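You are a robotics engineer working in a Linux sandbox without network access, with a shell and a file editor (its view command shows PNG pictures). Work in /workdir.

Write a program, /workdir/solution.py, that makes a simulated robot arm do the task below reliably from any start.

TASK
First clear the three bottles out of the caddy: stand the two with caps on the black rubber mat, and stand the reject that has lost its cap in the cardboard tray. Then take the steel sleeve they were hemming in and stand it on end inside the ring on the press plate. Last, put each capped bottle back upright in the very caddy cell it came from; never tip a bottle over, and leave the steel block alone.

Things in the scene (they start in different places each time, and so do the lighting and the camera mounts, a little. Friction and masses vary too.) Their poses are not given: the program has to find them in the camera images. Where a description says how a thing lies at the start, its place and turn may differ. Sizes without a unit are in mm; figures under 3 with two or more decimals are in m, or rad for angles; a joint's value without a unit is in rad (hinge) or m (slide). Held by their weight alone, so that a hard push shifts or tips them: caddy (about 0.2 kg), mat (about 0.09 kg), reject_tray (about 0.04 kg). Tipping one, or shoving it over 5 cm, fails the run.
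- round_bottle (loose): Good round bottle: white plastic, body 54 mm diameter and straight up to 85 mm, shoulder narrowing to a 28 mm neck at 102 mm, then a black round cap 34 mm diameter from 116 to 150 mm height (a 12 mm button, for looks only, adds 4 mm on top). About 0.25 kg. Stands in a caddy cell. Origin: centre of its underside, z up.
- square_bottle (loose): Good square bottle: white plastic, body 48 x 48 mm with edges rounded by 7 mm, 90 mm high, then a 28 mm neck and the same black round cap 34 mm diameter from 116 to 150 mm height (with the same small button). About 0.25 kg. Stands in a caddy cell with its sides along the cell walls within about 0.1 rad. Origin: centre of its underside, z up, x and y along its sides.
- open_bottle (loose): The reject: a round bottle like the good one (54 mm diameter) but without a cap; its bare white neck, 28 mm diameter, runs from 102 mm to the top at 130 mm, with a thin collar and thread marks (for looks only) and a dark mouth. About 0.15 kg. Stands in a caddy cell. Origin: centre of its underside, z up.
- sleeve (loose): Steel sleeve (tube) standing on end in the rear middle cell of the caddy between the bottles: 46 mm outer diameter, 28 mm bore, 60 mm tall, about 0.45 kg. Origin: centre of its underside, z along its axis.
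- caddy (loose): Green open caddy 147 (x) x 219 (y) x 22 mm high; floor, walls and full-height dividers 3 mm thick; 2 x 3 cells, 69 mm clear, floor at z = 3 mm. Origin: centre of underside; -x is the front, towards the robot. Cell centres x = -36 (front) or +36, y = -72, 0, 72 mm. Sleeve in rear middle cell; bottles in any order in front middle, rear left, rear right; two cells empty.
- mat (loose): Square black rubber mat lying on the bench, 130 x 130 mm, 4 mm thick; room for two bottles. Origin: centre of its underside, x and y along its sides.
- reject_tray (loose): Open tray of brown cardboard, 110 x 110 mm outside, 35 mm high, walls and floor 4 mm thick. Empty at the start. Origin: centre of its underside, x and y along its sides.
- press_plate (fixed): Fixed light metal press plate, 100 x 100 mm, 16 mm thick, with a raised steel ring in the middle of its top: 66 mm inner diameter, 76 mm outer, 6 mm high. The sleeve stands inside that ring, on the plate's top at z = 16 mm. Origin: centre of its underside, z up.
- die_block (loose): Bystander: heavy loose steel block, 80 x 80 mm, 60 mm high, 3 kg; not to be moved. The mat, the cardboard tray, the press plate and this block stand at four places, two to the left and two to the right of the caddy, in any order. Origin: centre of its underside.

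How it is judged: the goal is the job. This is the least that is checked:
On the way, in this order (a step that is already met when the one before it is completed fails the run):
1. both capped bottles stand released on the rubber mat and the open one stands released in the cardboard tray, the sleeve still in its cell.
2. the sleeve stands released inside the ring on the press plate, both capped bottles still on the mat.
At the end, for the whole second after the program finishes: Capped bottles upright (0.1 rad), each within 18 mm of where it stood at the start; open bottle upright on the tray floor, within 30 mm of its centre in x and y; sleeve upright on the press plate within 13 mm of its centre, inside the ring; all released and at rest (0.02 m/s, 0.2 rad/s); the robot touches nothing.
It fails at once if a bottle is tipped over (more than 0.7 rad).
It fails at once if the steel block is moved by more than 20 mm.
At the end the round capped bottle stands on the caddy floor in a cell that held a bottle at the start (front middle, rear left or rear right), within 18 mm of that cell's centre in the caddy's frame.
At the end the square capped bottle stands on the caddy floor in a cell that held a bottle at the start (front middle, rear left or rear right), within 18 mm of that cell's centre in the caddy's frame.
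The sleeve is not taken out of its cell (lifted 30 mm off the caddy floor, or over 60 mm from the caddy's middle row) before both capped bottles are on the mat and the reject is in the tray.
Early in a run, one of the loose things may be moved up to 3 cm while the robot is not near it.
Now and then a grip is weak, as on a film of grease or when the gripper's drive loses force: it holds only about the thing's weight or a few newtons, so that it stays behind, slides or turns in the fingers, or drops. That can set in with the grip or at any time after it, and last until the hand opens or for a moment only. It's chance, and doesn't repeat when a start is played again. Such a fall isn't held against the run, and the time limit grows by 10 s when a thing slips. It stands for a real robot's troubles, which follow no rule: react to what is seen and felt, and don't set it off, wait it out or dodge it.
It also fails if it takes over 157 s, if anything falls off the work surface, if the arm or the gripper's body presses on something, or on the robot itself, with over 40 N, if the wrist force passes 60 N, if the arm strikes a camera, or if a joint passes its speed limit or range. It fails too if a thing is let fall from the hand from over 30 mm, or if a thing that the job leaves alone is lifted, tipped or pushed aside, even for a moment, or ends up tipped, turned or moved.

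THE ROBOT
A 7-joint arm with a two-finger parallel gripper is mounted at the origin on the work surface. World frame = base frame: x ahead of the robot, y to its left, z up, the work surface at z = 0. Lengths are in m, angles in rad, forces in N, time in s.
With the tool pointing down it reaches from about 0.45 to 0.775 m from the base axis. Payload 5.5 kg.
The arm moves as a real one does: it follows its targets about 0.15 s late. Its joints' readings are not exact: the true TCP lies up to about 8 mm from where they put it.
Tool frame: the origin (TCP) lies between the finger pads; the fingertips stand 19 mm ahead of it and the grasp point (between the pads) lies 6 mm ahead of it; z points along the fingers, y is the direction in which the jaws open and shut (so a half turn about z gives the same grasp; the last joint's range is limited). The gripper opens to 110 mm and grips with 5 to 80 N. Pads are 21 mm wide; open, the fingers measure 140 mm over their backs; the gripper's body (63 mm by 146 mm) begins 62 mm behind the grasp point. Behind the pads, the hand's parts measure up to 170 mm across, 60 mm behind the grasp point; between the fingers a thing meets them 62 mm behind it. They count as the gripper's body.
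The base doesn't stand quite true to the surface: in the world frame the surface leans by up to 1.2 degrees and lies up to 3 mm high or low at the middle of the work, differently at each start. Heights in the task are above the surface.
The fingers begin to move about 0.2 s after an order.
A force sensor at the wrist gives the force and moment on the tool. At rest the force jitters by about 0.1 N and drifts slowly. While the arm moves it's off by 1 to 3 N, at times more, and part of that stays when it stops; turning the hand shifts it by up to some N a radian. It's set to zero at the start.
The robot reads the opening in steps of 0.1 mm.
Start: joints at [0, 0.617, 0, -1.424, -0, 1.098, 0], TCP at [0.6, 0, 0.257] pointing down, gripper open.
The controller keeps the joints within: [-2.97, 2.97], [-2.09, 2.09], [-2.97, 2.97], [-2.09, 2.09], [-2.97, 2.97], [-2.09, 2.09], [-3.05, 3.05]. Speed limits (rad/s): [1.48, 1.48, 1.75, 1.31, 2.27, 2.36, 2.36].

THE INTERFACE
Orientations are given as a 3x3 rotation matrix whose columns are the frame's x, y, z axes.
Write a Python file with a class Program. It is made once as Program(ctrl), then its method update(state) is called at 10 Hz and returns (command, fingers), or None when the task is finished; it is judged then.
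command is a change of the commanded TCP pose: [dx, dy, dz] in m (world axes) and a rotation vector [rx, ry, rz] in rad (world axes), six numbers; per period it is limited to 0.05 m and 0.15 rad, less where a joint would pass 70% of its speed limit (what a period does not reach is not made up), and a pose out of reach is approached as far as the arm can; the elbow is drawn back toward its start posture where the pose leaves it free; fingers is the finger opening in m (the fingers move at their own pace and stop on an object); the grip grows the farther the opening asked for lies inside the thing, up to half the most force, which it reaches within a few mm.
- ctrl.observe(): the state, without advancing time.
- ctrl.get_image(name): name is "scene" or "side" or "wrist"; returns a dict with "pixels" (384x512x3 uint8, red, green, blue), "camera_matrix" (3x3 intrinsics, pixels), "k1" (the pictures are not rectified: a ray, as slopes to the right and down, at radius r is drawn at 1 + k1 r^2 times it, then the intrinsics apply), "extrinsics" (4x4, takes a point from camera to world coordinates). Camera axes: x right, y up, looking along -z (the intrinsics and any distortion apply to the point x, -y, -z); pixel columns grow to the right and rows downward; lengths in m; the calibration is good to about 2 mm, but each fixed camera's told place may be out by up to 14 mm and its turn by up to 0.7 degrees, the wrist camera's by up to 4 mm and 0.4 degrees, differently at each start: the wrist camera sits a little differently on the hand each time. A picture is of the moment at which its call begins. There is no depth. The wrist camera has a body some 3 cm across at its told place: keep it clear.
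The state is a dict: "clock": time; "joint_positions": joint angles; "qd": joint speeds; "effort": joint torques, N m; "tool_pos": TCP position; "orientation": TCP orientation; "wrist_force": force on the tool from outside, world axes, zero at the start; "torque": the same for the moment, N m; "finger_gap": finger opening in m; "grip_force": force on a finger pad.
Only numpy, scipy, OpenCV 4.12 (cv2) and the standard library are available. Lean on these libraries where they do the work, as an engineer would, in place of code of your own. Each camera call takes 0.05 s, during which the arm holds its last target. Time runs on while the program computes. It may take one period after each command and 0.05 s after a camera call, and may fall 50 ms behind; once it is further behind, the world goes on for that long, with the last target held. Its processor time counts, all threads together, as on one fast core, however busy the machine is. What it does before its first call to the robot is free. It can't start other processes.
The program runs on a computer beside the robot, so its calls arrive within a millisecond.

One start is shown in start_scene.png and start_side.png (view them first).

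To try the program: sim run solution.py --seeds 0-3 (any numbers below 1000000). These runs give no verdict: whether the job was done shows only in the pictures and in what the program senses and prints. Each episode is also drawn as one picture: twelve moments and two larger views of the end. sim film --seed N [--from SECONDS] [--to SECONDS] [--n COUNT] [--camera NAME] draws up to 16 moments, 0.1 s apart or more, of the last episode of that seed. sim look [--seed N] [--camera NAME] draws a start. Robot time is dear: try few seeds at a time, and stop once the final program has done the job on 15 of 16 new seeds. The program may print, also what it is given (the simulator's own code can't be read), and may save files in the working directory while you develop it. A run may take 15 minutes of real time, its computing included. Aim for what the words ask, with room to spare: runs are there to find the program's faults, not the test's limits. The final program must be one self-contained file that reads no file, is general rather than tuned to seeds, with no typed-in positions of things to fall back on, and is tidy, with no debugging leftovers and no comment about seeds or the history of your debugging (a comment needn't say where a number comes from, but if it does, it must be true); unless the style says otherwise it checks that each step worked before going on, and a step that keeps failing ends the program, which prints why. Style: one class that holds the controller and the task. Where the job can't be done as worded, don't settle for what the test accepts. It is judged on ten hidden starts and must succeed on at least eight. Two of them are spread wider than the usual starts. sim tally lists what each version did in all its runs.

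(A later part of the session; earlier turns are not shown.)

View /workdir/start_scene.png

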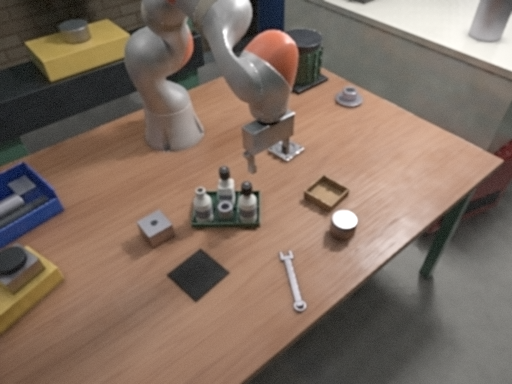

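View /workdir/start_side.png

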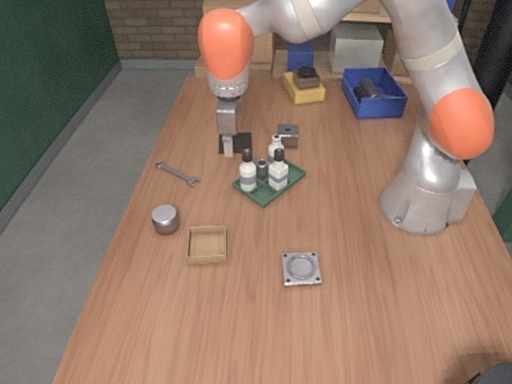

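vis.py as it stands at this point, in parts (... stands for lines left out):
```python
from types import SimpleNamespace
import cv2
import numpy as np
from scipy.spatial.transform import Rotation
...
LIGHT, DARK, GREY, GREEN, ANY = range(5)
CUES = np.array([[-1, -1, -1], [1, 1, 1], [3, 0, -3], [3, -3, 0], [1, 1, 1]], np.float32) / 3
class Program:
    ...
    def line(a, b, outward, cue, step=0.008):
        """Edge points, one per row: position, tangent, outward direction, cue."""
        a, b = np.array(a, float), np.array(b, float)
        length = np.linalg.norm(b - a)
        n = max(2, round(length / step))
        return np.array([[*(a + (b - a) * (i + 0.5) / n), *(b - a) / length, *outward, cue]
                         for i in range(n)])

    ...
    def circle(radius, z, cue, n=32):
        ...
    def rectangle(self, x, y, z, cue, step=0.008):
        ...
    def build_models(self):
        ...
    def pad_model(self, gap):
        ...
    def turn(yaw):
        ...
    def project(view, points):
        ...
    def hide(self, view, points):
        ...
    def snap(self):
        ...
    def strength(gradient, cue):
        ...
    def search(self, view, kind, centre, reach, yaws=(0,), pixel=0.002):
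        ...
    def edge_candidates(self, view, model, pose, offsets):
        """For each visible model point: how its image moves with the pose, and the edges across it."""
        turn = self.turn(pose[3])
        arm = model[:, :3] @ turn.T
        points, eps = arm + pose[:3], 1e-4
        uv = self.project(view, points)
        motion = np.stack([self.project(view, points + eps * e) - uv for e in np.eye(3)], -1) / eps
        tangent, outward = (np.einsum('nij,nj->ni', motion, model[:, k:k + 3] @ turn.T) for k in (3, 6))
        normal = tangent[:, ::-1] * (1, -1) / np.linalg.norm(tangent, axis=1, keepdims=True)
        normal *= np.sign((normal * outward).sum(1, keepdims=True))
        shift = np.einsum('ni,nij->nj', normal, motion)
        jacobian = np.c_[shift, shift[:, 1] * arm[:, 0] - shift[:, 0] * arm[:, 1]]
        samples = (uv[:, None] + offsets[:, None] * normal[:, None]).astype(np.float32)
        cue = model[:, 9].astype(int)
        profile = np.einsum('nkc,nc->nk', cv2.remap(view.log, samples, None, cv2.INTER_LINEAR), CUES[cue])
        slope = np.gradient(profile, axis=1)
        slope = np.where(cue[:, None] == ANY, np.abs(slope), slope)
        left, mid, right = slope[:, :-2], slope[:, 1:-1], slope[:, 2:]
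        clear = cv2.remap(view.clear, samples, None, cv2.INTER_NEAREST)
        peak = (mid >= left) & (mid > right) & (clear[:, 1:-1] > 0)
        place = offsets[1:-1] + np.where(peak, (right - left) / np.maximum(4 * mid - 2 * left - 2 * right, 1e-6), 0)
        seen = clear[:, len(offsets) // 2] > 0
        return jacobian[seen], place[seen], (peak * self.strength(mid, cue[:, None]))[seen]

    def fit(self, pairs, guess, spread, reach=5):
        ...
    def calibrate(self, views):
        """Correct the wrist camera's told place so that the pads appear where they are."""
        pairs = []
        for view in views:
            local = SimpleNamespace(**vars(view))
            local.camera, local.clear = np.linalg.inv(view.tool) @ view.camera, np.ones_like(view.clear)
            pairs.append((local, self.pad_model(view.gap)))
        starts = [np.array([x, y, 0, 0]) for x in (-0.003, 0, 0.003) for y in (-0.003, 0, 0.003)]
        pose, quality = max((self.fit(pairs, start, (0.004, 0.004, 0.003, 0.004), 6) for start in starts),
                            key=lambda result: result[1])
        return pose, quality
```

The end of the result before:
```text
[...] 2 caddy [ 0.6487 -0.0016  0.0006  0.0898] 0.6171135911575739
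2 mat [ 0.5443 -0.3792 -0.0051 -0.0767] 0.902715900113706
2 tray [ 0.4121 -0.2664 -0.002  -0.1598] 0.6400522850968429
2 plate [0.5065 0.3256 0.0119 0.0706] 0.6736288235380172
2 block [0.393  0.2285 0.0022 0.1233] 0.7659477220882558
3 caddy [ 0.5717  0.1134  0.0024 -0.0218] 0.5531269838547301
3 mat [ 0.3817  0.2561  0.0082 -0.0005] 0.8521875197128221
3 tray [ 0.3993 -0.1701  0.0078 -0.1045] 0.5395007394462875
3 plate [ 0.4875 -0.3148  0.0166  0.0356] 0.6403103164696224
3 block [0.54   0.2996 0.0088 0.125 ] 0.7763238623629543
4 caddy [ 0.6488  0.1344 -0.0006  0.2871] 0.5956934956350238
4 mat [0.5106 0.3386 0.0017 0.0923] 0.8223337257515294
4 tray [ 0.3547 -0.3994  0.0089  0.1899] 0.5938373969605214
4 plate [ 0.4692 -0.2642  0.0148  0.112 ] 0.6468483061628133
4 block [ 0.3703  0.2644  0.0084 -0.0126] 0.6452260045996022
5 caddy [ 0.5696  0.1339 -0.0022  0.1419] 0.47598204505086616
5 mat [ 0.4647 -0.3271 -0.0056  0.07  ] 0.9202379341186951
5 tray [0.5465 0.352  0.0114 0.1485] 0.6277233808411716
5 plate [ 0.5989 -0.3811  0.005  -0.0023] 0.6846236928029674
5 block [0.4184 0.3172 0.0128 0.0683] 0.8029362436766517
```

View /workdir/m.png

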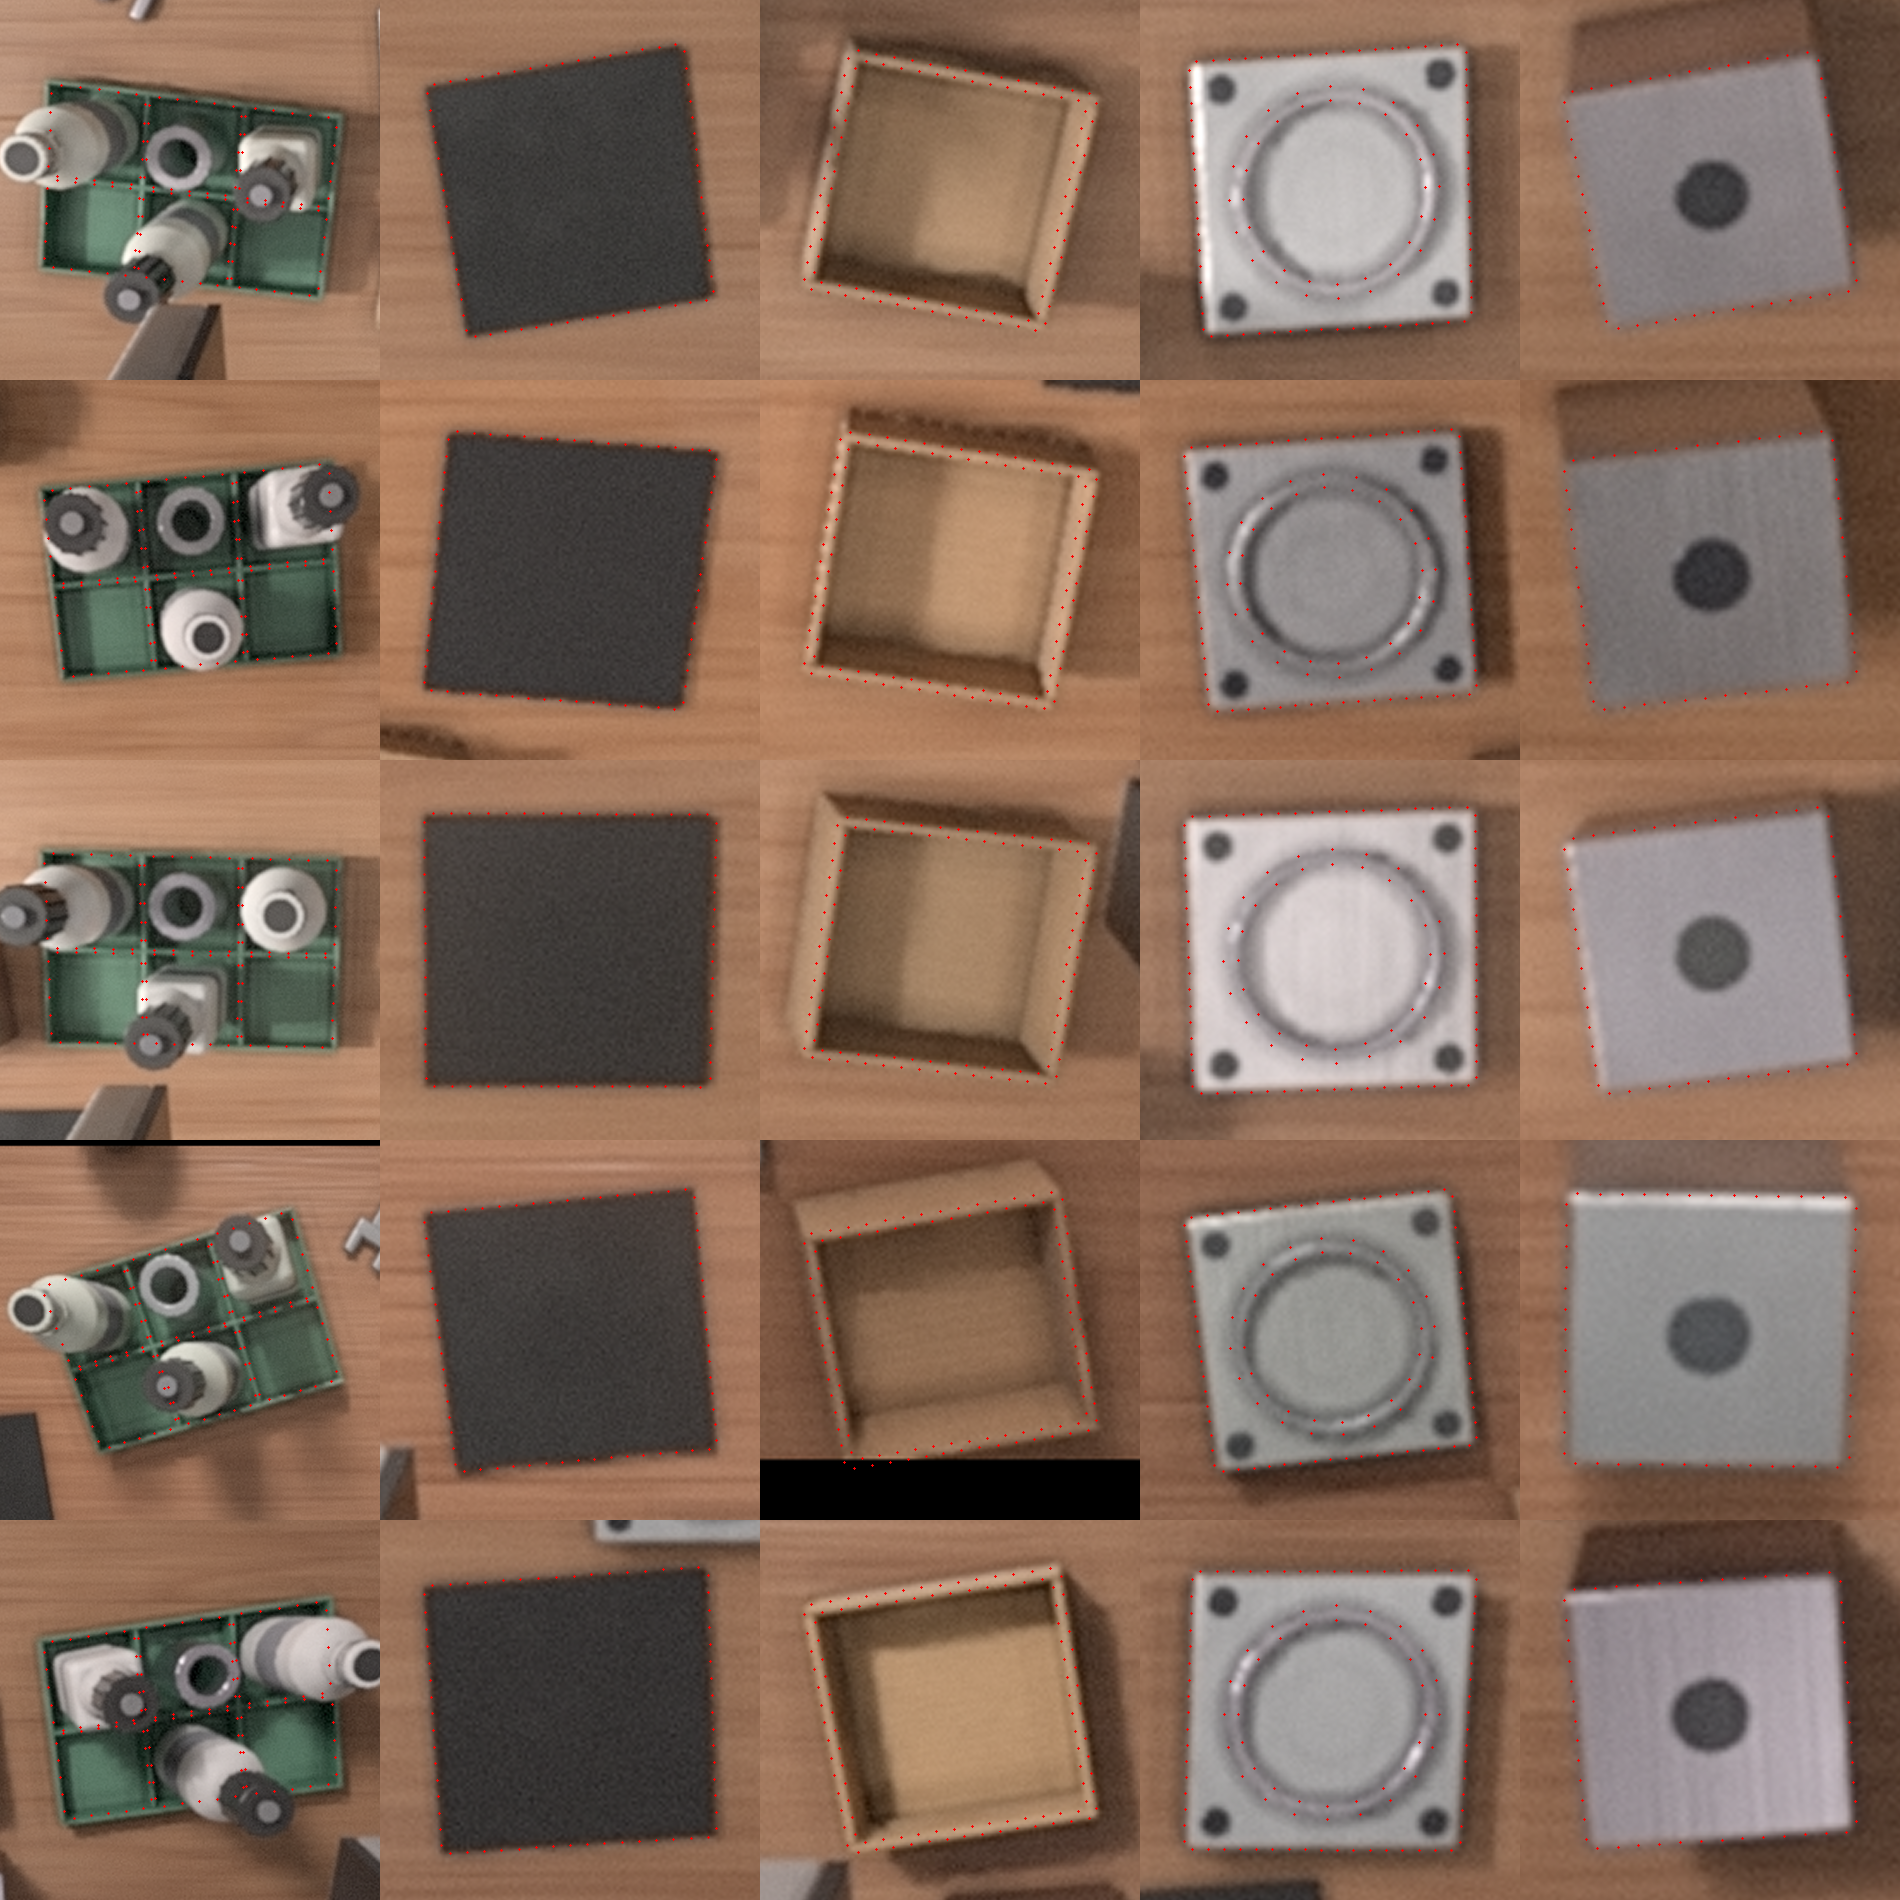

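```bash
cd /workdir; cat > solution.py <<'E'
"""Clear three bottles out of a caddy, stand the sleeve on the press plate, put the capped bottles back.

Everything is measured with the wrist camera, by fitting edge models of the things to its pictures.
Each thing and each destination is measured again from right above, so that the arm's own position
error cancels. Things are carried low, watched in the fingers, and set down by feel.
A pose is (x, y, z, yaw) of a thing's underside, in the frame of the arm's readings.
"""
from types import SimpleNamespace

import cv2
import numpy as np
from scipy.spatial.transform import Rotation

# Edge cues. Inside its edge a face is lighter, darker, greyer, greener or just different;
# CUES holds the mix of red, green and blue that rises on the way out.
LIGHT, DARK, GREY, GREEN, ANY = range(5)
CUES = np.array([[-1, -1, -1], [1, 1, 1], [3, 0, -3], [3, -3, 0], [1, 1, 1]], np.float32) / 3

# Fixtures: half sizes, overall height, height of the floor that a thing stands on.
FIXTURES = {
    'caddy': SimpleNamespace(half=(0.0735, 0.1095), height=0.022, floor=0.003),
    'mat': SimpleNamespace(half=(0.065, 0.065), height=0.004, floor=0.004),
    'block': SimpleNamespace(half=(0.04, 0.04), height=0.060, floor=0.060),
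    'plate': SimpleNamespace(half=(0.05, 0.05), height=0.022, floor=0.016),
    'tray': SimpleNamespace(half=(0.055, 0.055), height=0.035, floor=0.004),
}
# Things to move: overall height, radius, width and height of the grip, weight, height to carry at.
KINDS = {
    'capped': SimpleNamespace(height=0.154, radius=0.031, width=0.034, grip=0.130, weight=2.5, carry=0.048),
    'open': SimpleNamespace(height=0.130, radius=0.027, width=0.028, grip=0.120, weight=1.5, carry=0.048),
    'sleeve': SimpleNamespace(height=0.060, radius=0.023, width=0.046, grip=0.041, weight=4.4, carry=0.048),
}
BOTTLE_CELLS = {'front middle': (-0.036, 0), 'rear left': (0.036, 0.072), 'rear right': (0.036, -0.072)}
SLEEVE_CELL = (0.036, 0)
MAT_SPOT = 0.027         # the bottles stand on the mat's diagonal, this far out in x and y

DOWN = np.diag([-1.0, 1.0, -1.0])
UP = np.array([0, 0, 1.0])
GRASP_POINT = 0.006      # ahead of the TCP
HAND_BODY = 0.060        # behind the grasp point
HOVER = 0.215            # TCP height at which the empty hand clears everything
REACH = (0.43, 0.77)
CLEARANCE = 0.013        # kept between a carried thing and what it passes
DISPLACEMENT = 0.03      # how far a loose thing may have been moved since it was last seen
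CLUTTER_HEIGHT = 0.07    # allowed for bulky things that are no part of the job
FREE_SPEED, CARRY_SPEED, TOUCH_SPEED = 0.30, 0.12, 0.008
BUMP_FORCE = 14.0
SLIDE = 0.004            # a thing that moves this far in the fingers is slipping
TRIES = 5


class Setback(Exception):
    """A step did not work; the message says why."""


class Program:
    def __init__(self, ctrl):
        cv2.setNumThreads(1)
        self.ctrl = ctrl
        self.models = self.build_models()
        self.state = ctrl.observe()
        self.position = np.array(self.state['tool_pos'])         # as commanded
        self.orientation = np.array(self.state['orientation'])
        self.fingers = 0.11
        self.mount_shift = np.zeros(3)    # correction of the wrist camera's place, tool frame
        self.fixtures = {}                # name: pose
        self.things = []
        self.clutter = self.bulky_clutter = np.empty((0, 2))
        self.held = None
        self.steps = self.job()

    def update(self, state):
        self.state = state
        try:
            return next(self.steps, None)
        except Setback as reason:
            print(f'Stopped at {state["clock"]:.1f} s: {reason}')
            return None

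    # ------------------------------------------------------------------ the task

    def job(self):
        yield from self.survey()
        bottles, sleeve = yield from self.take_stock()
        spots = self.mat_spots()
        for bottle in bottles:
            if bottle.kind == 'open':
                yield from self.transfer(bottle, 'tray', (0, 0), 0.015)
            else:
                yield from self.transfer(bottle, 'mat', spots.pop(), 0.009)
        yield from self.transfer(sleeve, 'plate', (0, 0), 0.009)
        for bottle in reversed(bottles):
            if bottle.kind == 'capped':
                yield from self.transfer(bottle, 'caddy', bottle.cell, 0.009)
        print(f'Done at {self.state["clock"]:.1f} s')

    def survey(self):
        """Sweep the wrist camera over the bench, correct its mount, and find the fixtures."""
        shots, missing = [], None
        for radius, azimuths in ((0.55, (0.78, 0.3, -0.18, -0.66)), (0.50, (-0.9, -0.42, 0.06, 0.54, 1.0))):
            for azimuth in azimuths:
                orientation = self.turn(azimuth) @ Rotation.from_euler('y', -0.24).as_matrix() @ DOWN
                yield from self.travel(self.turn(azimuth) @ (radius, 0, 0.46), orientation)
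                shots.append(self.shoot())
            self.calibrate([self.view_of(shot) for shot in shots])
            views = [self.view_of(shot) for shot in shots]
            missing = [name for name in FIXTURES if not self.discover(name, views)]
            if not missing:
                self.map_clutter(views)
                return
        raise Setback(f'cannot find the {" and the ".join(missing)}')

    def take_stock(self):
        """Look into the caddy and tell the reject from the capped bottles."""
        for height in (0.30, 0.36, 0.33):
            caddy = self.fixtures['caddy']
            yield from self.travel(self.on('caddy', (-0.02, 0)) + height * UP, self.pointing_down(caddy[3]))
            view = self.look()
            if not self.measure_fixture('caddy', view):
                continue
            scores = np.array([[self.search(view, kind, self.on('caddy', cell), 0.014, pixel=0.001)[0]
                                for kind in ('open', 'capped')] for cell in BOTTLE_CELLS.values()])
            reject = (scores[:, 0] - scores[:, 1]).argmax()
            stock = [(f'{name} bottle', 'open' if i == reject else 'capped', cell)
                     for i, (name, cell) in enumerate(BOTTLE_CELLS.items())] + [('sleeve', 'sleeve', SLEEVE_CELL)]
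            things = [SimpleNamespace(name=name, kind=kind, spec=KINDS[kind], cell=cell,
                                      pose=np.r_[self.on('caddy', cell), self.fixtures['caddy'][3]])
                      for name, kind, cell in stock]
            if all(self.measure_thing(thing, view, 0.014) for thing in things):
                self.things = things
                return things[:3], things[3]
        raise Setback('cannot make out two capped bottles, an open one and the sleeve in the caddy')

    def mat_spots(self):
        """The two spots on the diagonal that lies least along the jaws; the one nearer the caddy first."""
        jaws = self.turn(self.fixtures['caddy'][3] - self.fixtures['mat'][3])[:2, 1]
        spot = MAT_SPOT * min(np.array([[1, 1], [1, -1]]), key=lambda diagonal: abs(diagonal @ jaws))
        return sorted((spot, -spot), key=lambda s: np.linalg.norm(self.on('mat', s) - self.fixtures['caddy'][:3]))

    def transfer(self, thing, fixture, spot, tolerance):
        """Move a thing to a spot on a fixture, until it is seen standing there."""
        for tries_left in range(TRIES, -1, -1):
            yield from self.inspect(thing)
            if np.abs(self.local(fixture, thing.pose)[:2] - spot).max() < tolerance:
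                print(f'{self.state["clock"]:.1f} s: the {thing.name} stands on the {fixture}')
                return
            if tries_left:
                try:
                    yield from self.pick(thing)
                    yield from self.carry(fixture, spot)
                    yield from self.aim(fixture, spot)
                    yield from self.set_down(self.on(fixture, spot)[2])
                except Setback as reason:
                    print(f'{self.state["clock"]:.1f} s: the {thing.name} {reason}')
                    yield from self.recover()
                yield from self.release()
        raise Setback(f'the {thing.name} is not on the {fixture} after {TRIES} tries')

    def inspect(self, thing):
        """Hover over a thing and measure it, along with the fixture that it stands on."""
        self.fingers = thing.spec.width + 0.032
        for rise, reach in ((0, 0.04), (0.08, 0.07), (0.16, 0.12)):
            for _ in range(2):
                above = np.r_[thing.pose[:2], self.bench(thing.pose) + HOVER + rise]
                yield from self.travel(above, self.pointing_down(self.hand_yaw(thing, thing.pose)))
                view = self.look()
                fixture = self.fixture_under(thing.pose)
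                if fixture:
                    self.measure_fixture(fixture, view)
                if not self.measure_thing(thing, view, reach):
                    break
                if not rise and np.linalg.norm(thing.pose[:2] - above[:2]) < 0.015:
                    return
                rise = 0
        raise Setback(f'cannot see the {thing.name} standing upright')

    def pick(self, thing):
        spec = thing.spec
        grasp = thing.pose[:3] + (spec.grip + GRASP_POINT) * UP
        yield from self.move(np.r_[grasp[:2], thing.pose[2] + spec.height + 0.03], speed=0.15)
        yield from self.move(grasp, speed=0.10)
        yield from self.settle()
        self.fingers = spec.width - 0.008
        yield from self.wait_for_fingers()
        if abs(self.state['finger_gap'] - spec.width) > 0.004:
            raise Setback(f'is not between the pads (opening {self.state["finger_gap"] * 1000:.0f} mm)')
        self.held, self.seat = thing, (thing.pose[:3] - self.state['tool_pos']) @ self.orientation
        self.lifted = False
        seat = self.measure_seat(self.look())
        if seat is None:
            raise Setback('cannot be seen in the fingers')
        self.first_seat = self.seat = seat
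        yield from self.move(self.position + 0.012 * UP, speed=0.03)
        yield from self.hold(2)
        self.check_grip(look=True)

    def carry(self, fixture, spot):
        """Take the held thing over the spot, as low as the things on the way allow."""
        goal = self.on(fixture, spot)
        path, height = self.plan(self.held_place()[:2], goal[:2])
        route = np.c_[path, [self.bench(point) + height for point in path]] - self.orientation @ self.seat
        yaw = self.fixtures['caddy'][3] if fixture == 'caddy' else self.hand_yaw(self.held, goal)
        yield from self.move(route[0], speed=0.07, watch=True)
        yield from self.follow(route, self.pointing_down(yaw), CARRY_SPEED, watch=True)

    def aim(self, fixture, spot):
        """Measure the fixture past the held thing, and bring the thing exactly over the spot."""
        for _ in range(4):
            yield from self.settle()
            view = self.check_grip(look=True)
            if not self.measure_fixture(fixture, view):
                yield from self.move(self.position + 0.03 * UP, speed=0.07, watch=True)
                continue
            error = (self.on(fixture, spot) - self.held_place()) * (1, 1, 0)
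            yield from self.move(self.position + error, speed=0.05, watch=True)
            if np.linalg.norm(error) < 0.008:
                return
        raise Setback(f'cannot be lined up with the {fixture}')

    def set_down(self, floor, watch=True):
        """Lower the held thing until the wrist feels it stand on a floor at about this height."""
        drop = self.held_place(commanded=True)[2] - floor - 0.008
        if drop > 0:
            yield from self.move(self.position - drop * UP, speed=0.06, watch=watch)
        yield from self.settle()
        hanging = self.state['wrist_force'][2]
        while self.held_place()[2] > floor - 0.012 and self.in_fingers():
            yield from self.step(self.position - TOUCH_SPEED * 0.1 * UP)
            if self.state['wrist_force'][2] - hanging > 0.5 * self.held.spec.weight + 1:
                yield from self.step(np.r_[self.position[:2], self.state['tool_pos'][2]])
                yield from self.hold(2)
                if self.state['wrist_force'][2] - hanging > 0.5 * self.held.spec.weight:
                    return

    def recover(self):
        """After a setback, stand the thing on the nearest level spot if it is still in the fingers."""
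        yield from self.step(np.array(self.state['tool_pos']))
        if self.held is None or not self.in_fingers():
            return
        place = self.held_place()
        spot = self.level_spot(place)
        if np.linalg.norm(spot[:2] - place[:2]) > 0.002:
            rise = max(0, self.bench(place) + self.held.spec.carry - place[2])
            yield from self.move(self.position + rise * UP, speed=0.05)
            yield from self.move(self.position + (spot - place) * (1, 1, 0), speed=0.08)
        yield from self.set_down(spot[2], watch=False)

    def release(self):
        """Open the hand, note where the thing should now stand, and rise clear."""
        if self.held is not None:
            place = self.held_place()
            self.held.pose = np.r_[place[:2], self.floor(place), np.arctan2(*-self.orientation[1::-1, 0])]
            self.fingers = self.held.spec.width + 0.032
            self.held = None
        else:
            self.fingers += 0.04
        yield from self.wait_for_fingers()
        yield from self.move(np.r_[self.position[:2], max(self.position[2], self.bench(self.position) + HOVER)], speed=0.15)

    # ------------------------------------------------------------------ the held thing

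    def held_place(self, commanded=False):
        if commanded:
            return self.position + self.orientation @ self.seat
        return self.state['tool_pos'] + np.array(self.state['orientation']) @ self.seat

    def in_fingers(self):
        return self.state['finger_gap'] > self.held.spec.width - 0.004

    def measure_seat(self, view):
        """Where the held thing's underside is, in the tool frame; None if its top is not seen."""
        origin, axes = view.tool[:3, 3], view.tool[:3, :3]
        top = SimpleNamespace(**{**vars(view), 'clear': view.past_hand})
        fits = [self.fit([(top, self.models[self.held.kind])], np.r_[origin + axes @ self.seat - slid * UP, 0],
                         (0.001, 0.001, 0.005, 0.001), 6) for slid in (0, 0.006, 0.012, 0.018)]
        pose, quality = max(fits, key=lambda result: result[1])
        return (pose[:3] - origin) @ axes if quality > 0.3 else None

    def check_grip(self, look):
        """Raise a Setback if the held thing is gone or slipping; return the picture, if one is taken."""
        if not self.in_fingers():
            raise Setback('slipped out of the fingers')
        if not look:
            return None
        view = self.look()
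        seat = self.measure_seat(view)
        if seat is not None:
            self.seat = seat
            slid = np.linalg.norm(seat - self.first_seat)
            if slid > SLIDE:
                raise Setback(f'slid {slid * 1000:.0f} mm in the fingers')
        return view

    # ------------------------------------------------------------------ the map

    def on(self, fixture, spot):
        """The point of a fixture's floor at this x and y of its own frame."""
        pose = self.fixtures[fixture]
        return pose[:3] + self.turn(pose[3]) @ (*spot, FIXTURES[fixture].floor)

    def local(self, fixture, points):
        pose = self.fixtures[fixture]
        return (points[..., :2] - pose[:2]) @ self.turn(pose[3])[:2, :2]

    def outside(self, fixture, points):
        """Distance from a fixture's footprint; negative within it."""
        excess = np.abs(self.local(fixture, points)) - FIXTURES[fixture].half
        return np.linalg.norm(np.maximum(excess, 0), axis=-1) + np.minimum(excess.max(-1), 0)

    def fixture_under(self, point):
        return next((name for name in self.fixtures if self.outside(name, point) < 0), None)

    def bench(self, point):
        """Height of the bench, from a plane through the fixtures, drawn slightly towards level."""
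        poses = np.array(list(self.fixtures.values()))
        mean = poses.mean(0)
        slope = np.linalg.lstsq(np.vstack([(poses - mean)[:, :2], 0.2 * np.eye(2)]),
                                np.r_[(poses - mean)[:, 2], 0, 0], rcond=None)[0]
        return mean[2] + (point[:2] - mean[:2]) @ slope

    def floor(self, point):
        fixture = self.fixture_under(point)
        return self.on(fixture, (0, 0))[2] if fixture else self.bench(point)

    @staticmethod
    def nearest(points, others):
        return np.linalg.norm(points[..., None, :2] - others, axis=-1).min(-1, initial=1.0)

    def standing(self):
        return [thing for thing in self.things if thing is not self.held]

    def level_spot(self, place):
        """The nearest point at which the held thing has room to stand: on the bench or in a fixture."""
        radius = self.held.spec.radius
        axis = np.arange(-20, 21) * 0.005
        bench = place[:2] + np.stack(np.meshgrid(axis, axis), -1).reshape(-1, 2)
        free = self.nearest(bench, self.clutter) > radius + 0.01
        for name in self.fixtures:
            distance = self.outside(name, bench)
            free &= (distance > radius + 0.008) | (distance < {'mat': -radius, 'tray': -radius - 0.012}.get(name, -1))
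        cells = [self.on('caddy', (x, y))[:2] for x in (-0.036, 0.036) for y in (-0.072, 0, 0.072)]
        spots = np.vstack([bench[free], cells, [self.held.pose[:2]]])
        if self.held.kind == 'sleeve':
            spots = np.vstack([spots, [self.fixtures['plate'][:2]]])
        lines = place[:2] + np.linspace(0.2, 1, 9)[:, None, None] * (spots - place[:2])
        cost = np.linalg.norm(spots - place[:2], axis=1)
        cost[cost < 0.006] = 0
        for thing in self.standing():
            cost += self.nearest(lines, thing.pose[None, :2]).min(0) < radius + thing.spec.radius
        cost += self.outside('block', lines).min(0) < radius + 0.005
        cost += np.abs(np.linalg.norm(spots, axis=1) - np.mean(REACH)) > np.ptp(REACH) / 2
        best = cost.argmin()
        return np.r_[spots[best] if cost[best] else place[:2], self.floor(spots[best])]

    def hand_yaw(self, thing, place):
        """Bottles keep their turn in the hand. At the low sleeve, the hand is turned clear of the bottles."""
        if thing.kind != 'sleeve':
            return thing.pose[3]
        hand = np.array([[0, -0.055, 0], [0, 0, 0], [0, 0.055, 0], [0.05, 0.02, 0], [0.085, 0.02, 0]])
        bottles = np.array([other.pose[:2] for other in self.things if other is not thing])
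        radial = np.arctan2(place[1], place[0])
        return radial + max(np.linspace(-1.6, 1.6, 17), key=lambda offset: -0.002 * abs(offset) + min(
            0.10, self.nearest(place[:3] + hand @ self.turn(radial + offset).T, bottles).min()))

    def plan(self, start, goal):
        """Choose a curve for the held thing, short and low; return it with its height above the bench."""
        spec = self.held.spec
        handles = np.array([length * self.turn(angle)[:2, 0] for length in (0.06, 0.16, 0.30)
                            for angle in np.arange(12) * np.pi / 6])
        t = np.linspace(0, 1, 30)[:, None]
        curves = ((1 - t) ** 3 * start + 3 * (1 - t) ** 2 * t * (start + handles)[:, None, None]
                  + 3 * (1 - t) * t ** 2 * (goal + handles)[:, None] + t ** 3 * goal).reshape(-1, len(t), 2)
        obstacles = [(self.outside(name, curves) - spec.radius - DISPLACEMENT, FIXTURES[name].height)
                     for name in ('block', 'tray')]
        obstacles.append((self.nearest(curves, self.bulky_clutter) - spec.radius - 0.015, CLUTTER_HEIGHT))
        for thing in self.standing():
            distance = self.nearest(curves, thing.pose[None, :2]) - thing.spec.radius
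            obstacles.append((distance - max(spec.radius, spec.width / 2 + 0.015), thing.spec.height + 0.004))
            obstacles.append((distance - 0.11, thing.spec.height + 0.004 - spec.grip - HAND_BODY))
        from_start, from_goal = (np.linalg.norm(curves - end, axis=-1) for end in (start, goal))
        height = np.full(len(curves), spec.carry)
        for gap, top in obstacles:
            needed = CLEARANCE
            if top > 0.062:
                # The ends may lie close by a tall thing; there the curve has to draw away from it.
                needed = np.minimum(CLEARANCE, np.minimum(gap[:, :1] + 0.3 * from_start, gap[:, -1:] + 0.3 * from_goal))
            height = np.where((gap < needed - 0.001).any(1), np.maximum(height, top + CLEARANCE), height)
        radius = np.linalg.norm(curves, axis=-1)
        beyond = np.maximum(0, np.maximum(REACH[0] - radius, radius - REACH[1])).max(1)
        steps = np.diff(curves, axis=1)
        bend = np.abs(np.diff(np.unwrap(np.arctan2(steps[..., 1], steps[..., 0])))).sum(1)
        best = (np.linalg.norm(steps, axis=-1).sum(1) + 0.02 * bend + 5 * height + 50 * beyond).argmin()
        return curves[best], height[best]

    # ------------------------------------------------------------------ motion

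    @staticmethod
    def turn(yaw):
        c, s = np.cos(yaw), np.sin(yaw)
        return np.array([[c, -s, 0], [s, c, 0], [0, 0, 1]])

    def pointing_down(self, yaw):
        return self.turn(yaw) @ DOWN

    def step(self, position, orientation=None):
        """Spend one period commanding this pose."""
        orientation = self.orientation if orientation is None else orientation
        command = np.r_[position - self.position, Rotation.from_matrix(orientation @ self.orientation.T).as_rotvec()]
        self.position, self.orientation = position, orientation
        yield command, self.fingers

    def hold(self, periods):
        for _ in range(periods):
            yield from self.step(self.position)

    def settle(self):
        """Wait for the arm to arrive, and make up whatever the controller left out."""
        for _ in range(20):
            if np.abs(self.state['qd']).max() < 0.015:
                position, orientation = np.array(self.state['tool_pos']), np.array(self.state['orientation'])
                if (np.linalg.norm(position - self.position) < 0.0015
                        and Rotation.from_matrix(orientation.T @ self.orientation).magnitude() < 0.01):
                    return
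                goal = self.position, self.orientation
                self.position, self.orientation = position, orientation
                yield from self.move(*goal, speed=0.1)
            yield from self.hold(1)

    def wait_for_fingers(self):
        yield from self.hold(3)
        for _ in range(20):
            gap = self.state['finger_gap']
            yield from self.hold(1)
            if abs(self.state['finger_gap'] - gap) < 0.0004:
                return

    def follow(self, route, orientation, speed, watch=False):
        """Run along a polyline, easing in and out, while turning to the orientation."""
        start = self.orientation
        rotation = Rotation.from_matrix(orientation @ start.T).as_rotvec()
        along = np.r_[0, np.cumsum(np.linalg.norm(np.diff(route, axis=0), axis=1))]
        periods = int(np.ceil(10 * max(along[-1] / speed, np.linalg.norm(rotation) / 0.9, 0.01)))
        pace = np.convolve(np.ones(periods), (1, 2, 2, 1) if periods > 1 else (1,))
        force = np.array(self.state['wrist_force'])
        for i, share in enumerate(np.cumsum(pace) / pace.sum()):
            position = np.array([np.interp(share * along[-1], along, column) for column in route.T])
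            yield from self.step(position, Rotation.from_rotvec(share * rotation).as_matrix() @ start)
            if np.linalg.norm(self.state['wrist_force'] - force) > BUMP_FORCE:
                yield from self.step(np.array(self.state['tool_pos']))
                raise Setback('was stopped by a bump')
            if watch:
                self.check_grip(look=i % 3 == 2)

    def move(self, position, orientation=None, speed=FREE_SPEED, watch=False):
        yield from self.follow(np.array([self.position, position]),
                               self.orientation if orientation is None else orientation, speed, watch)

    def travel(self, position, orientation):
        """Move the empty hand on an arc round the base, which keeps it in reach, and come to rest."""
        radius, azimuth, z = np.linspace(*[(np.hypot(x, y), np.arctan2(y, x), z)
                                           for x, y, z in (self.position, position)], 12).T
        yield from self.follow(np.c_[radius * np.cos(azimuth), radius * np.sin(azimuth), z], orientation, FREE_SPEED)
        yield from self.settle()

    # ------------------------------------------------------------------ edge models

    @staticmethod
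    def line(a, b, outward, cue, step):
        """Edge points, one per row: position, tangent, outward direction, cue."""
        a, b = np.array(a, float), np.array(b, float)
        length = np.linalg.norm(b - a)
        n = max(2, round(length / step))
        return np.array([[*(a + (b - a) * (i + 0.5) / n), *(b - a) / length, *outward, cue] for i in range(n)])

    @staticmethod
    def circle(radius, z, cue, n, x=0, y=0):
        angles = np.arange(n) * 2 * np.pi / n
        return np.array([[x + radius * c, y + radius * s, z, -s, c, 0, c, s, 0, cue]
                         for c, s in zip(np.cos(angles), np.sin(angles))])

    def rectangle(self, x, y, z, cue, step):
        return np.vstack([self.line((s * x, -y, z), (s * x, y, z), (s, 0, 0), cue, step) for s in (-1, 1)]
                         + [self.line((-x, s * y, z), (x, s * y, z), (0, s, 0), cue, step) for s in (-1, 1)])

    def build_models(self):
        """The edges on top of each thing. The caddy is found by its outline and measured by its cells."""
        rectangle, circle = self.rectangle, self.circle
        parts = {
            'caddy': [rectangle(0.0735, 0.1095, 0.022, GREEN, 0.010)],
            'cells': [rectangle(0.0345, 0.0345, 0.022, DARK, 0.010) + np.r_[x, y, np.zeros(8)]
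                      for x in (-0.036, 0.036) for y in (-0.072, 0, 0.072)]
                     + [rectangle(0.0735, 0.1095, 0.022, LIGHT, 0.010)],
            'mat': [rectangle(0.065, 0.065, 0.004, DARK, 0.010), rectangle(0.065, 0.065, 0.004, GREY, 0.016)],
            'tray': [rectangle(0.055, 0.055, 0.035, LIGHT, 0.008), rectangle(0.051, 0.051, 0.035, DARK, 0.008)],
            'plate': [rectangle(0.05, 0.05, 0.016, GREY, 0.008), circle(0.033, 0.022, ANY, 16)]
                     + [circle(0.005, 0.016, DARK, 8, x, y) for x in (-0.04, 0.04) for y in (-0.04, 0.04)],
            'block': [rectangle(0.04, 0.04, 0.06, GREY, 0.006), circle(0.011, 0.06, DARK, 16)],
            'capped': [circle(0.017, 0.150, ANY, 32), circle(0.006, 0.154, LIGHT, 24)],
            'open': [circle(0.014, 0.130, ANY, 20), circle(0.0105, 0.130, DARK, 32)],
            'sleeve': [circle(0.023, 0.06, ANY, 32), circle(0.014, 0.06, DARK, 32)],
        }
        return {kind: np.vstack(rows) for kind, rows in parts.items()}

    def pad_model(self, gap):
        """The edges of the dark finger pads that the wrist camera sees, in the tool frame."""
        x, y, tip, heel = 0.0105, gap / 2, 0.019, -0.007
        rows = [self.line((-x, -y, tip), (x, -y, tip), (0, 1, 0), DARK, 0.002),
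                self.line((x, -y, tip), (x, -y, heel), (0, 1, 0), DARK, 0.002)]
        for s in (-1, 1):
            rows += [self.line((-x, s * y, tip), (-x, s * (y + 0.011), tip), (-1, 0, 0), ANY, 0.001),
                     self.line((x, s * y, heel), (x, s * (y + 0.003), heel), (1, 0, 0), DARK, 0.0005),
                     self.line((-x, s * y, heel), (x, s * y, heel), (0, -s, 0), DARK, 0.002),
                     self.line((-x, s * y, tip), (-x, s * y, heel), (0, -s, 0), DARK, 0.002)]
        return np.vstack(rows)

    # ------------------------------------------------------------------ pictures

    def shoot(self):
        return self.ctrl.observe(), self.ctrl.get_image('wrist')

    def look(self):
        return self.view_of(self.shoot())

    def view_of(self, shot):
        """A picture with its corrected camera pose, and masks of what the hand and its load leave clear."""
        state, image = shot
        axes, origin = np.array(state['orientation']), np.array(state['tool_pos'])
        colour = cv2.GaussianBlur(image['pixels'].astype(np.float32) + 20, (0, 0), 0.8)
        view = SimpleNamespace(colour=colour, K=np.array(image['camera_matrix']), k1=image['k1'],
                               camera=np.array(image['extrinsics']), gap=state['finger_gap'],
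                               tool=np.vstack([np.c_[axes, origin], (0, 0, 0, 1)]),
                               clear=np.zeros(colour.shape[:2], np.float32))
        view.camera[:3, 3] += axes @ self.mount_shift
        view.clear[3:-12, 3:-3] = 1
        for s in (-1, 1):
            finger = np.array([[x, s * (view.gap / 2 + y), z] for x in (-0.012, 0.013)
                               for y in (-0.001, 0.017) for z in (0.020, -0.06)])
            self.hide(view, origin + finger @ axes.T)
        view.past_hand = view.clear.copy()
        if self.held is not None:
            self.hide_thing(view, self.held.spec, origin + axes @ self.seat)
        return view

    @staticmethod
    def project(view, points):
        p = (points - view.camera[:3, 3]) @ view.camera[:3, :3]
        slope = p[..., :2] * (1, -1) / np.maximum(-p[..., 2:], 1e-3)
        slope *= 1 + view.k1 * np.minimum((slope ** 2).sum(-1, keepdims=True), 2)
        return slope * view.K.diagonal()[:2] + view.K[:2, 2]

    def hide(self, view, points):
        """Mask the convex body that these points span."""
        hull = cv2.convexHull(self.project(view, points).clip(-3000, 3000).astype(np.int32))
        cv2.fillConvexPoly(view.clear, hull, 0)

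    def hide_thing(self, view, spec, place):
        rings = ((spec.radius, 0), (spec.radius, min(spec.height, 0.09)), (spec.width / 2, spec.height))
        self.hide(view, place[:3] + np.vstack([self.circle(r + 0.002, z, ANY, 12)[:, :3] for r, z in rings]))

    @staticmethod
    def strength(gradient, cue):
        """Edge strength from 0 to 1, given the relative change of the cue's mix per pixel."""
        gradient = np.where(cue == ANY, np.abs(gradient), np.maximum(gradient, 0))
        return gradient ** 2 / (gradient ** 2 + 0.035 ** 2)

    def search(self, view, kind, centre, reach, yaws=(0,), pixel=0.002):
        """Slide a model over the picture, rectified to the model's height; return the best (score, pose)."""
        model = self.models[kind]
        margin, n = int(np.hypot(model[:, 0], model[:, 1]).max() / pixel) + 4, int(reach / pixel)
        axis = np.arange(-n - margin, n + margin + 1) * pixel
        grid = np.stack(np.meshgrid(axis, axis, model[0, 2], indexing='ij'), -1)[:, :, 0] + centre[:3]
        uv = self.project(view, grid).astype(np.float32)
        flat = np.log(cv2.remap(view.colour, uv, None, cv2.INTER_LINEAR, borderMode=cv2.BORDER_REPLICATE))
        clear = cv2.erode(cv2.remap(view.clear, uv, None, cv2.INTER_NEAREST), None) > 0
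        cues = model[:, 9].astype(int)
        gradients = {cue: [cv2.Sobel(flat @ CUES[cue], -1, *order, scale=1 / 8) for order in ((0, 1), (1, 0))]
                     for cue in set(cues)}
        maps, best = {}, (-1, None)
        for yaw in yaws:
            offsets = np.rint((model[:, :3] @ self.turn(yaw).T)[:, :2] / pixel).astype(int) + margin
            headings = np.rint((np.arctan2(model[:, 7], model[:, 6]) + yaw) * 8 / np.pi).astype(int) % 16
            total = np.zeros((2 * n + 1, 2 * n + 1), np.float32)
            for (i, j), heading, cue in zip(offsets, headings, cues):
                if (heading, cue) not in maps:
                    along_x, along_y = gradients[cue]
                    angle = heading * np.pi / 8
                    across = cv2.addWeighted(along_x, np.cos(angle), along_y, np.sin(angle), 0)
                    maps[heading, cue] = np.where(clear, self.strength(across, cue), np.float32(0.2))
                total += maps[heading, cue][i:i + 2 * n + 1, j:j + 2 * n + 1]
            i, j = np.unravel_index(total.argmax(), total.shape)
            if total[i, j] / len(model) > best[0]:
                best = total[i, j] / len(model), np.r_[centre[:3] + np.array([i - n, j - n, 0]) * pixel, yaw]
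        return best

    def edge_candidates(self, view, model, pose, span):
        """For each visible model point: how it moves across its edge with the pose, and the edges nearby."""
        turn, offsets, nudge = self.turn(pose[3]), np.arange(-span - 2, span + 3.0), 1e-4
        arm = model[:, :3] @ turn.T
        uv = self.project(view, arm + pose[:3])
        motion = np.stack([self.project(view, arm + pose[:3] + nudge * e) - uv for e in np.eye(3)], -1) / nudge
        tangent, outward = (np.einsum('nij,nj->ni', motion, model[:, k:k + 3] @ turn.T) for k in (3, 6))
        normal = tangent[:, ::-1] * (1, -1) / np.linalg.norm(tangent, axis=1, keepdims=True)
        normal *= np.sign((normal * outward).sum(1, keepdims=True))
        shift = np.einsum('ni,nij->nj', normal, motion)
        jacobian = np.c_[shift, shift[:, 1] * arm[:, 0] - shift[:, 0] * arm[:, 1]]
        samples = (uv[:, None] + offsets[:, None] * normal[:, None]).astype(np.float32)
        colours = cv2.remap(view.colour, samples, None, cv2.INTER_LINEAR, borderMode=cv2.BORDER_REPLICATE)
        cue = model[:, 9:].astype(int)
        slope = np.gradient((colours / colours.mean(1, keepdims=True) * CUES[cue]).sum(-1), axis=1)
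        slope = np.where(cue == ANY, np.abs(slope), slope)
        left, mid, right = slope[:, :-2], slope[:, 1:-1], slope[:, 2:]
        clear = cv2.remap(view.clear, samples, None, cv2.INTER_NEAREST) > 0
        peak = (mid >= left) & (mid > right) & clear[:, 1:-1]
        place = offsets[1:-1] + peak * (right - left) / np.maximum(4 * mid - 2 * left - 2 * right, 1e-6)
        seen = clear[:, span + 2]
        return jacobian[seen], place[seen], (peak * self.strength(mid, cue))[seen]

    def fit(self, pairs, guess, spread, span=5):
        """Fit a pose to (view, model) pairs, from a guess with these standard deviations.

        Edges are sought within span pixels. Returns the pose and the mean strength of the edges on it."""
        pose, stiffness = np.array(guess, float), np.diag(1 / np.square(spread))
        for pixels in (span, 3):
            found = [self.edge_candidates(view, model, pose, pixels) for view, model in pairs]
            jacobian, place, strength = (np.vstack(part) for part in zip(*found))
            if len(place) < 0.25 * sum(len(model) for _, model in pairs):
                return pose, 0.0
            rows, change = np.arange(len(place)), np.zeros(4)
            for sigma in np.geomspace(0.7 * pixels, 0.8, 6):
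                match = strength * np.exp(-0.5 * ((place - (jacobian @ change)[:, None]) / sigma) ** 2)
                best = match.argmax(1)
                weighted = jacobian.T * match[rows, best] / (2 * sigma) ** 2
                change = np.linalg.solve(weighted @ jacobian + stiffness,
                                         weighted @ place[rows, best] + stiffness @ (guess - pose))
            pose += change
        return pose, match.max(1).mean()

    # ------------------------------------------------------------------ measuring

    def calibrate(self, views):
        """Correct the wrist camera's told place so that the pads appear where they are."""
        for view in views:
            view.camera = np.linalg.inv(view.tool) @ view.camera
            view.clear[3:-3, 3:-3] = 1
        pairs = [(view, self.pad_model(view.gap)) for view in views]
        starts = [np.array([x, y, 0, 0]) for x in (-0.003, 0, 0.003) for y in (-0.003, 0, 0.003)]
        pose, quality = max((self.fit(pairs, start, (0.004, 0.004, 0.003, 0.004), 6) for start in starts),
                            key=lambda result: result[1])
        if quality > 0.3:
            self.mount_shift -= pose[:3]

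    def fit_fixture(self, name, view, guess):
        model = self.models['cells' if name == 'caddy' else name]
        return self.fit([(view, model)], guess, (0.01, 0.01, 0.008, 0.1), 7)

    def discover(self, name, views):
        """Find a fixture anywhere in the survey, and mask it there so that it is not taken for another."""
        yaws = np.radians(np.arange(-80, 81, 5) if name == 'caddy' else np.arange(-45, 45, 5))
        results = [(*self.search(view, name, view.tool[:3, 3] * (1, 1, 0), 0.25, yaws, 0.003), view) for view in views]
        score, guess, view = max(results, key=lambda result: result[0])
        pose, quality = self.fit_fixture(name, view, guess)
        if score < 0.45 or quality < 0.3:
            return False
        self.fixtures[name] = pose
        spec = FIXTURES[name]
        corners = np.array([[x * (spec.half[0] + 0.006), y * (spec.half[1] + 0.006), z]
                            for x in (-1, 1) for y in (-1, 1) for z in (0, spec.height)])
        for view in views:
            self.hide(view, pose[:3] + corners @ self.turn(pose[3]).T)
            if name == 'caddy':
                for cell in BOTTLE_CELLS.values():
                    self.hide_thing(view, KINDS['capped'], self.on('caddy', cell))
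        return True

    def map_clutter(self, views):
        """Note where else, in every view, the bench does not show its wood colour."""
        grid = np.stack(np.meshgrid(np.arange(0.2, 0.86, 0.008), np.arange(-0.7, 0.7, 0.008), 0.02), -1)[:, :, 0]
        seen, wood = np.zeros((2, *grid.shape[:2]), bool)
        for view in views:
            uv = self.project(view, grid).astype(np.float32)
            clear = cv2.remap(view.clear, uv, None, cv2.INTER_NEAREST) > 0
            red, _, blue = cv2.split(cv2.remap(view.colour, uv, None, cv2.INTER_LINEAR, borderValue=(1, 1, 1)))
            warmth = np.log(red / blue)
            seen |= clear
            wood |= clear & (warmth > 0.4 * np.median(warmth[clear]))
        clutter = (seen & ~wood).astype(np.uint8)
        bulky = cv2.morphologyEx(clutter, cv2.MORPH_OPEN, np.ones((4, 4), np.uint8))
        self.clutter = grid[clutter > 0][:, :2]
        self.bulky_clutter = grid[::2, ::2][bulky[::2, ::2] > 0][:, :2]

    def measure_fixture(self, name, view):
        """Measure a fixture afresh, wherever it may have been moved; the things on it move along."""
        old = self.fixtures[name]
        view = SimpleNamespace(**{**vars(view), 'clear': view.clear.copy()})
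        for thing in self.standing():
            self.hide_thing(view, thing.spec, thing.pose)
        _, guess = self.search(view, name, old, DISPLACEMENT + 0.012, old[3] + np.radians(np.arange(-15, 16, 3)))
        pose, quality = max((self.fit_fixture(name, view, start) for start in (old, guess)), key=lambda result: result[1])
        if quality < 0.3:
            return False
        riders = [(thing, self.local(name, thing.pose)) for thing in self.standing()
                  if self.fixture_under(thing.pose) == name]
        self.fixtures[name] = pose
        for thing, spot in riders:
            thing.pose = np.r_[self.on(name, spot), thing.pose[3] + pose[3] - old[3]]
        return True

    def measure_thing(self, thing, view, reach):
        """Find a standing thing by its top, within reach of where it is believed to be."""
        guess = np.r_[thing.pose[:2], self.floor(thing.pose)]
        _, guess = self.search(view, thing.kind, guess, reach, pixel=0.001)
        pose, quality = self.fit([(view, self.models[thing.kind])], guess, (0.005, 0.005, 0.003, 0.001))
        taken = any(np.linalg.norm(other.pose[:2] - pose[:2]) < 0.03 for other in self.things if other is not thing)
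        if quality < 0.4 or taken:
            return False
        thing.pose[:3] = pose[:3]
        return True
E
cat > dbg.py <<'E'

import pickle, os, time
np.set_printoptions(precision=1,suppress=True,linewidth=200)
Base=Program
class Program(Base):
    def __init__(s,c):
        s.shots=[]; s.tr=[]; s.fits=[]; s.lines=[]
        super().__init__(c)
    def P(s,*a): s.lines.append(f"{s.ctrl.observe()['clock']:.2f} "+' '.join(str(x) for x in a))
    def update(s,st):
        s.tr.append((dict(st),s.position.copy(),s.fingers))
        try: r=super().update(st)
        except Exception:
            s.save(); raise
        if r is None: s.save()
        elif len(s.tr)%100==0: s.save(False)
        return r
    def save(s,full=True):
        if not hasattr(s,'tag'): s.tag=f'{time.time():.3f}'; print('tag',s.tag)
        open(f'data/r{s.tag}.txt','w').write('\n'.join(s.lines)+'\n')
        if full: pickle.dump((s.shots,s.tr,s.fits,s.mount_shift),open(f'data/r{s.tag}.pkl','wb'))
    def shoot(s):
        r=super().shoot(); s.shots.append(r); return r
    def fit(s,pairs,*a,**k):
        r=super().fit(pairs,*a,**k); s.lastq=getattr(s,'lastq',[])[-3:]+[round(float(r[1]),2)]; return r
    def discover(s,n,v):
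        r=super().discover(n,v); s.P('discover',n,r,s.lastq[-1],s.fixtures.get(n,0)*1000,'mount',s.mount_shift*1000); return r
    def map_clutter(s,v):
        super().map_clutter(v); s.P('clutter',len(s.clutter),len(s.bulky_clutter),(s.bulky_clutter[::4]*1000).astype(int).tolist())
    def measure_fixture(s,n,v):
        o=s.fixtures[n].copy(); r=super().measure_fixture(n,v); s.P('fixture',n,r,s.lastq[-2:],s.fixtures[n]*1000,'d',(s.fixtures[n]-o)*1000); s.fits.append((len(s.shots)-1,'cells' if n=='caddy' else n,s.fixtures[n].copy())); return r
    def measure_thing(s,t,v,re):
        o=t.pose.copy(); r=super().measure_thing(t,v,re); f=s.fixture_under(t.pose)
        s.P('thing',t.name,t.kind,r,s.lastq[-1],t.pose*1000,'d',(t.pose-o)*1000,f,s.local(f,t.pose)*1000 if f else ''); s.fits.append((len(s.shots)-1,t.kind,t.pose.copy())); return r
    def measure_seat(s,v):
        r=super().measure_seat(v); s.P('  seat',s.lastq,None if r is None else r*1000,'gap %.1f F %.1f'%(s.state['finger_gap']*1000,s.state['grip_force']),np.array(s.state['wrist_force']))
        s.fits.append((len(s.shots)-1,'held '+s.held.kind,np.r_[v.tool[:3,3]+v.tool[:3,:3]@(s.seat if r is None else r),0])); return r
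    def plan(s,a,b):
        r=super().plan(a,b); s.P('plan',a*1000,r[0][15]*1000,b*1000,'h',r[1],'len %.2f'%np.linalg.norm(np.diff(r[0],axis=0),axis=1).sum()); return r
    def set_down(s,floor,*a,**k):
        n=len(s.tr); r=yield from super().set_down(floor,*a,**k)
        s.P('touch err %.1f'%((s.held_place()[2]-floor)*1000),'Fz',np.array([t[0]['wrist_force'][2] for t in s.tr[n:]][-12:])); return r
E
cat > go.sh <<'E'
cd /workdir; mkdir -p old; mv data/r* old/ 2>/dev/null; cat solution.py dbg.py > dev.py; sim run dev.py --seeds $1
E
bash go.sh 1; cat data/r*.txt
```

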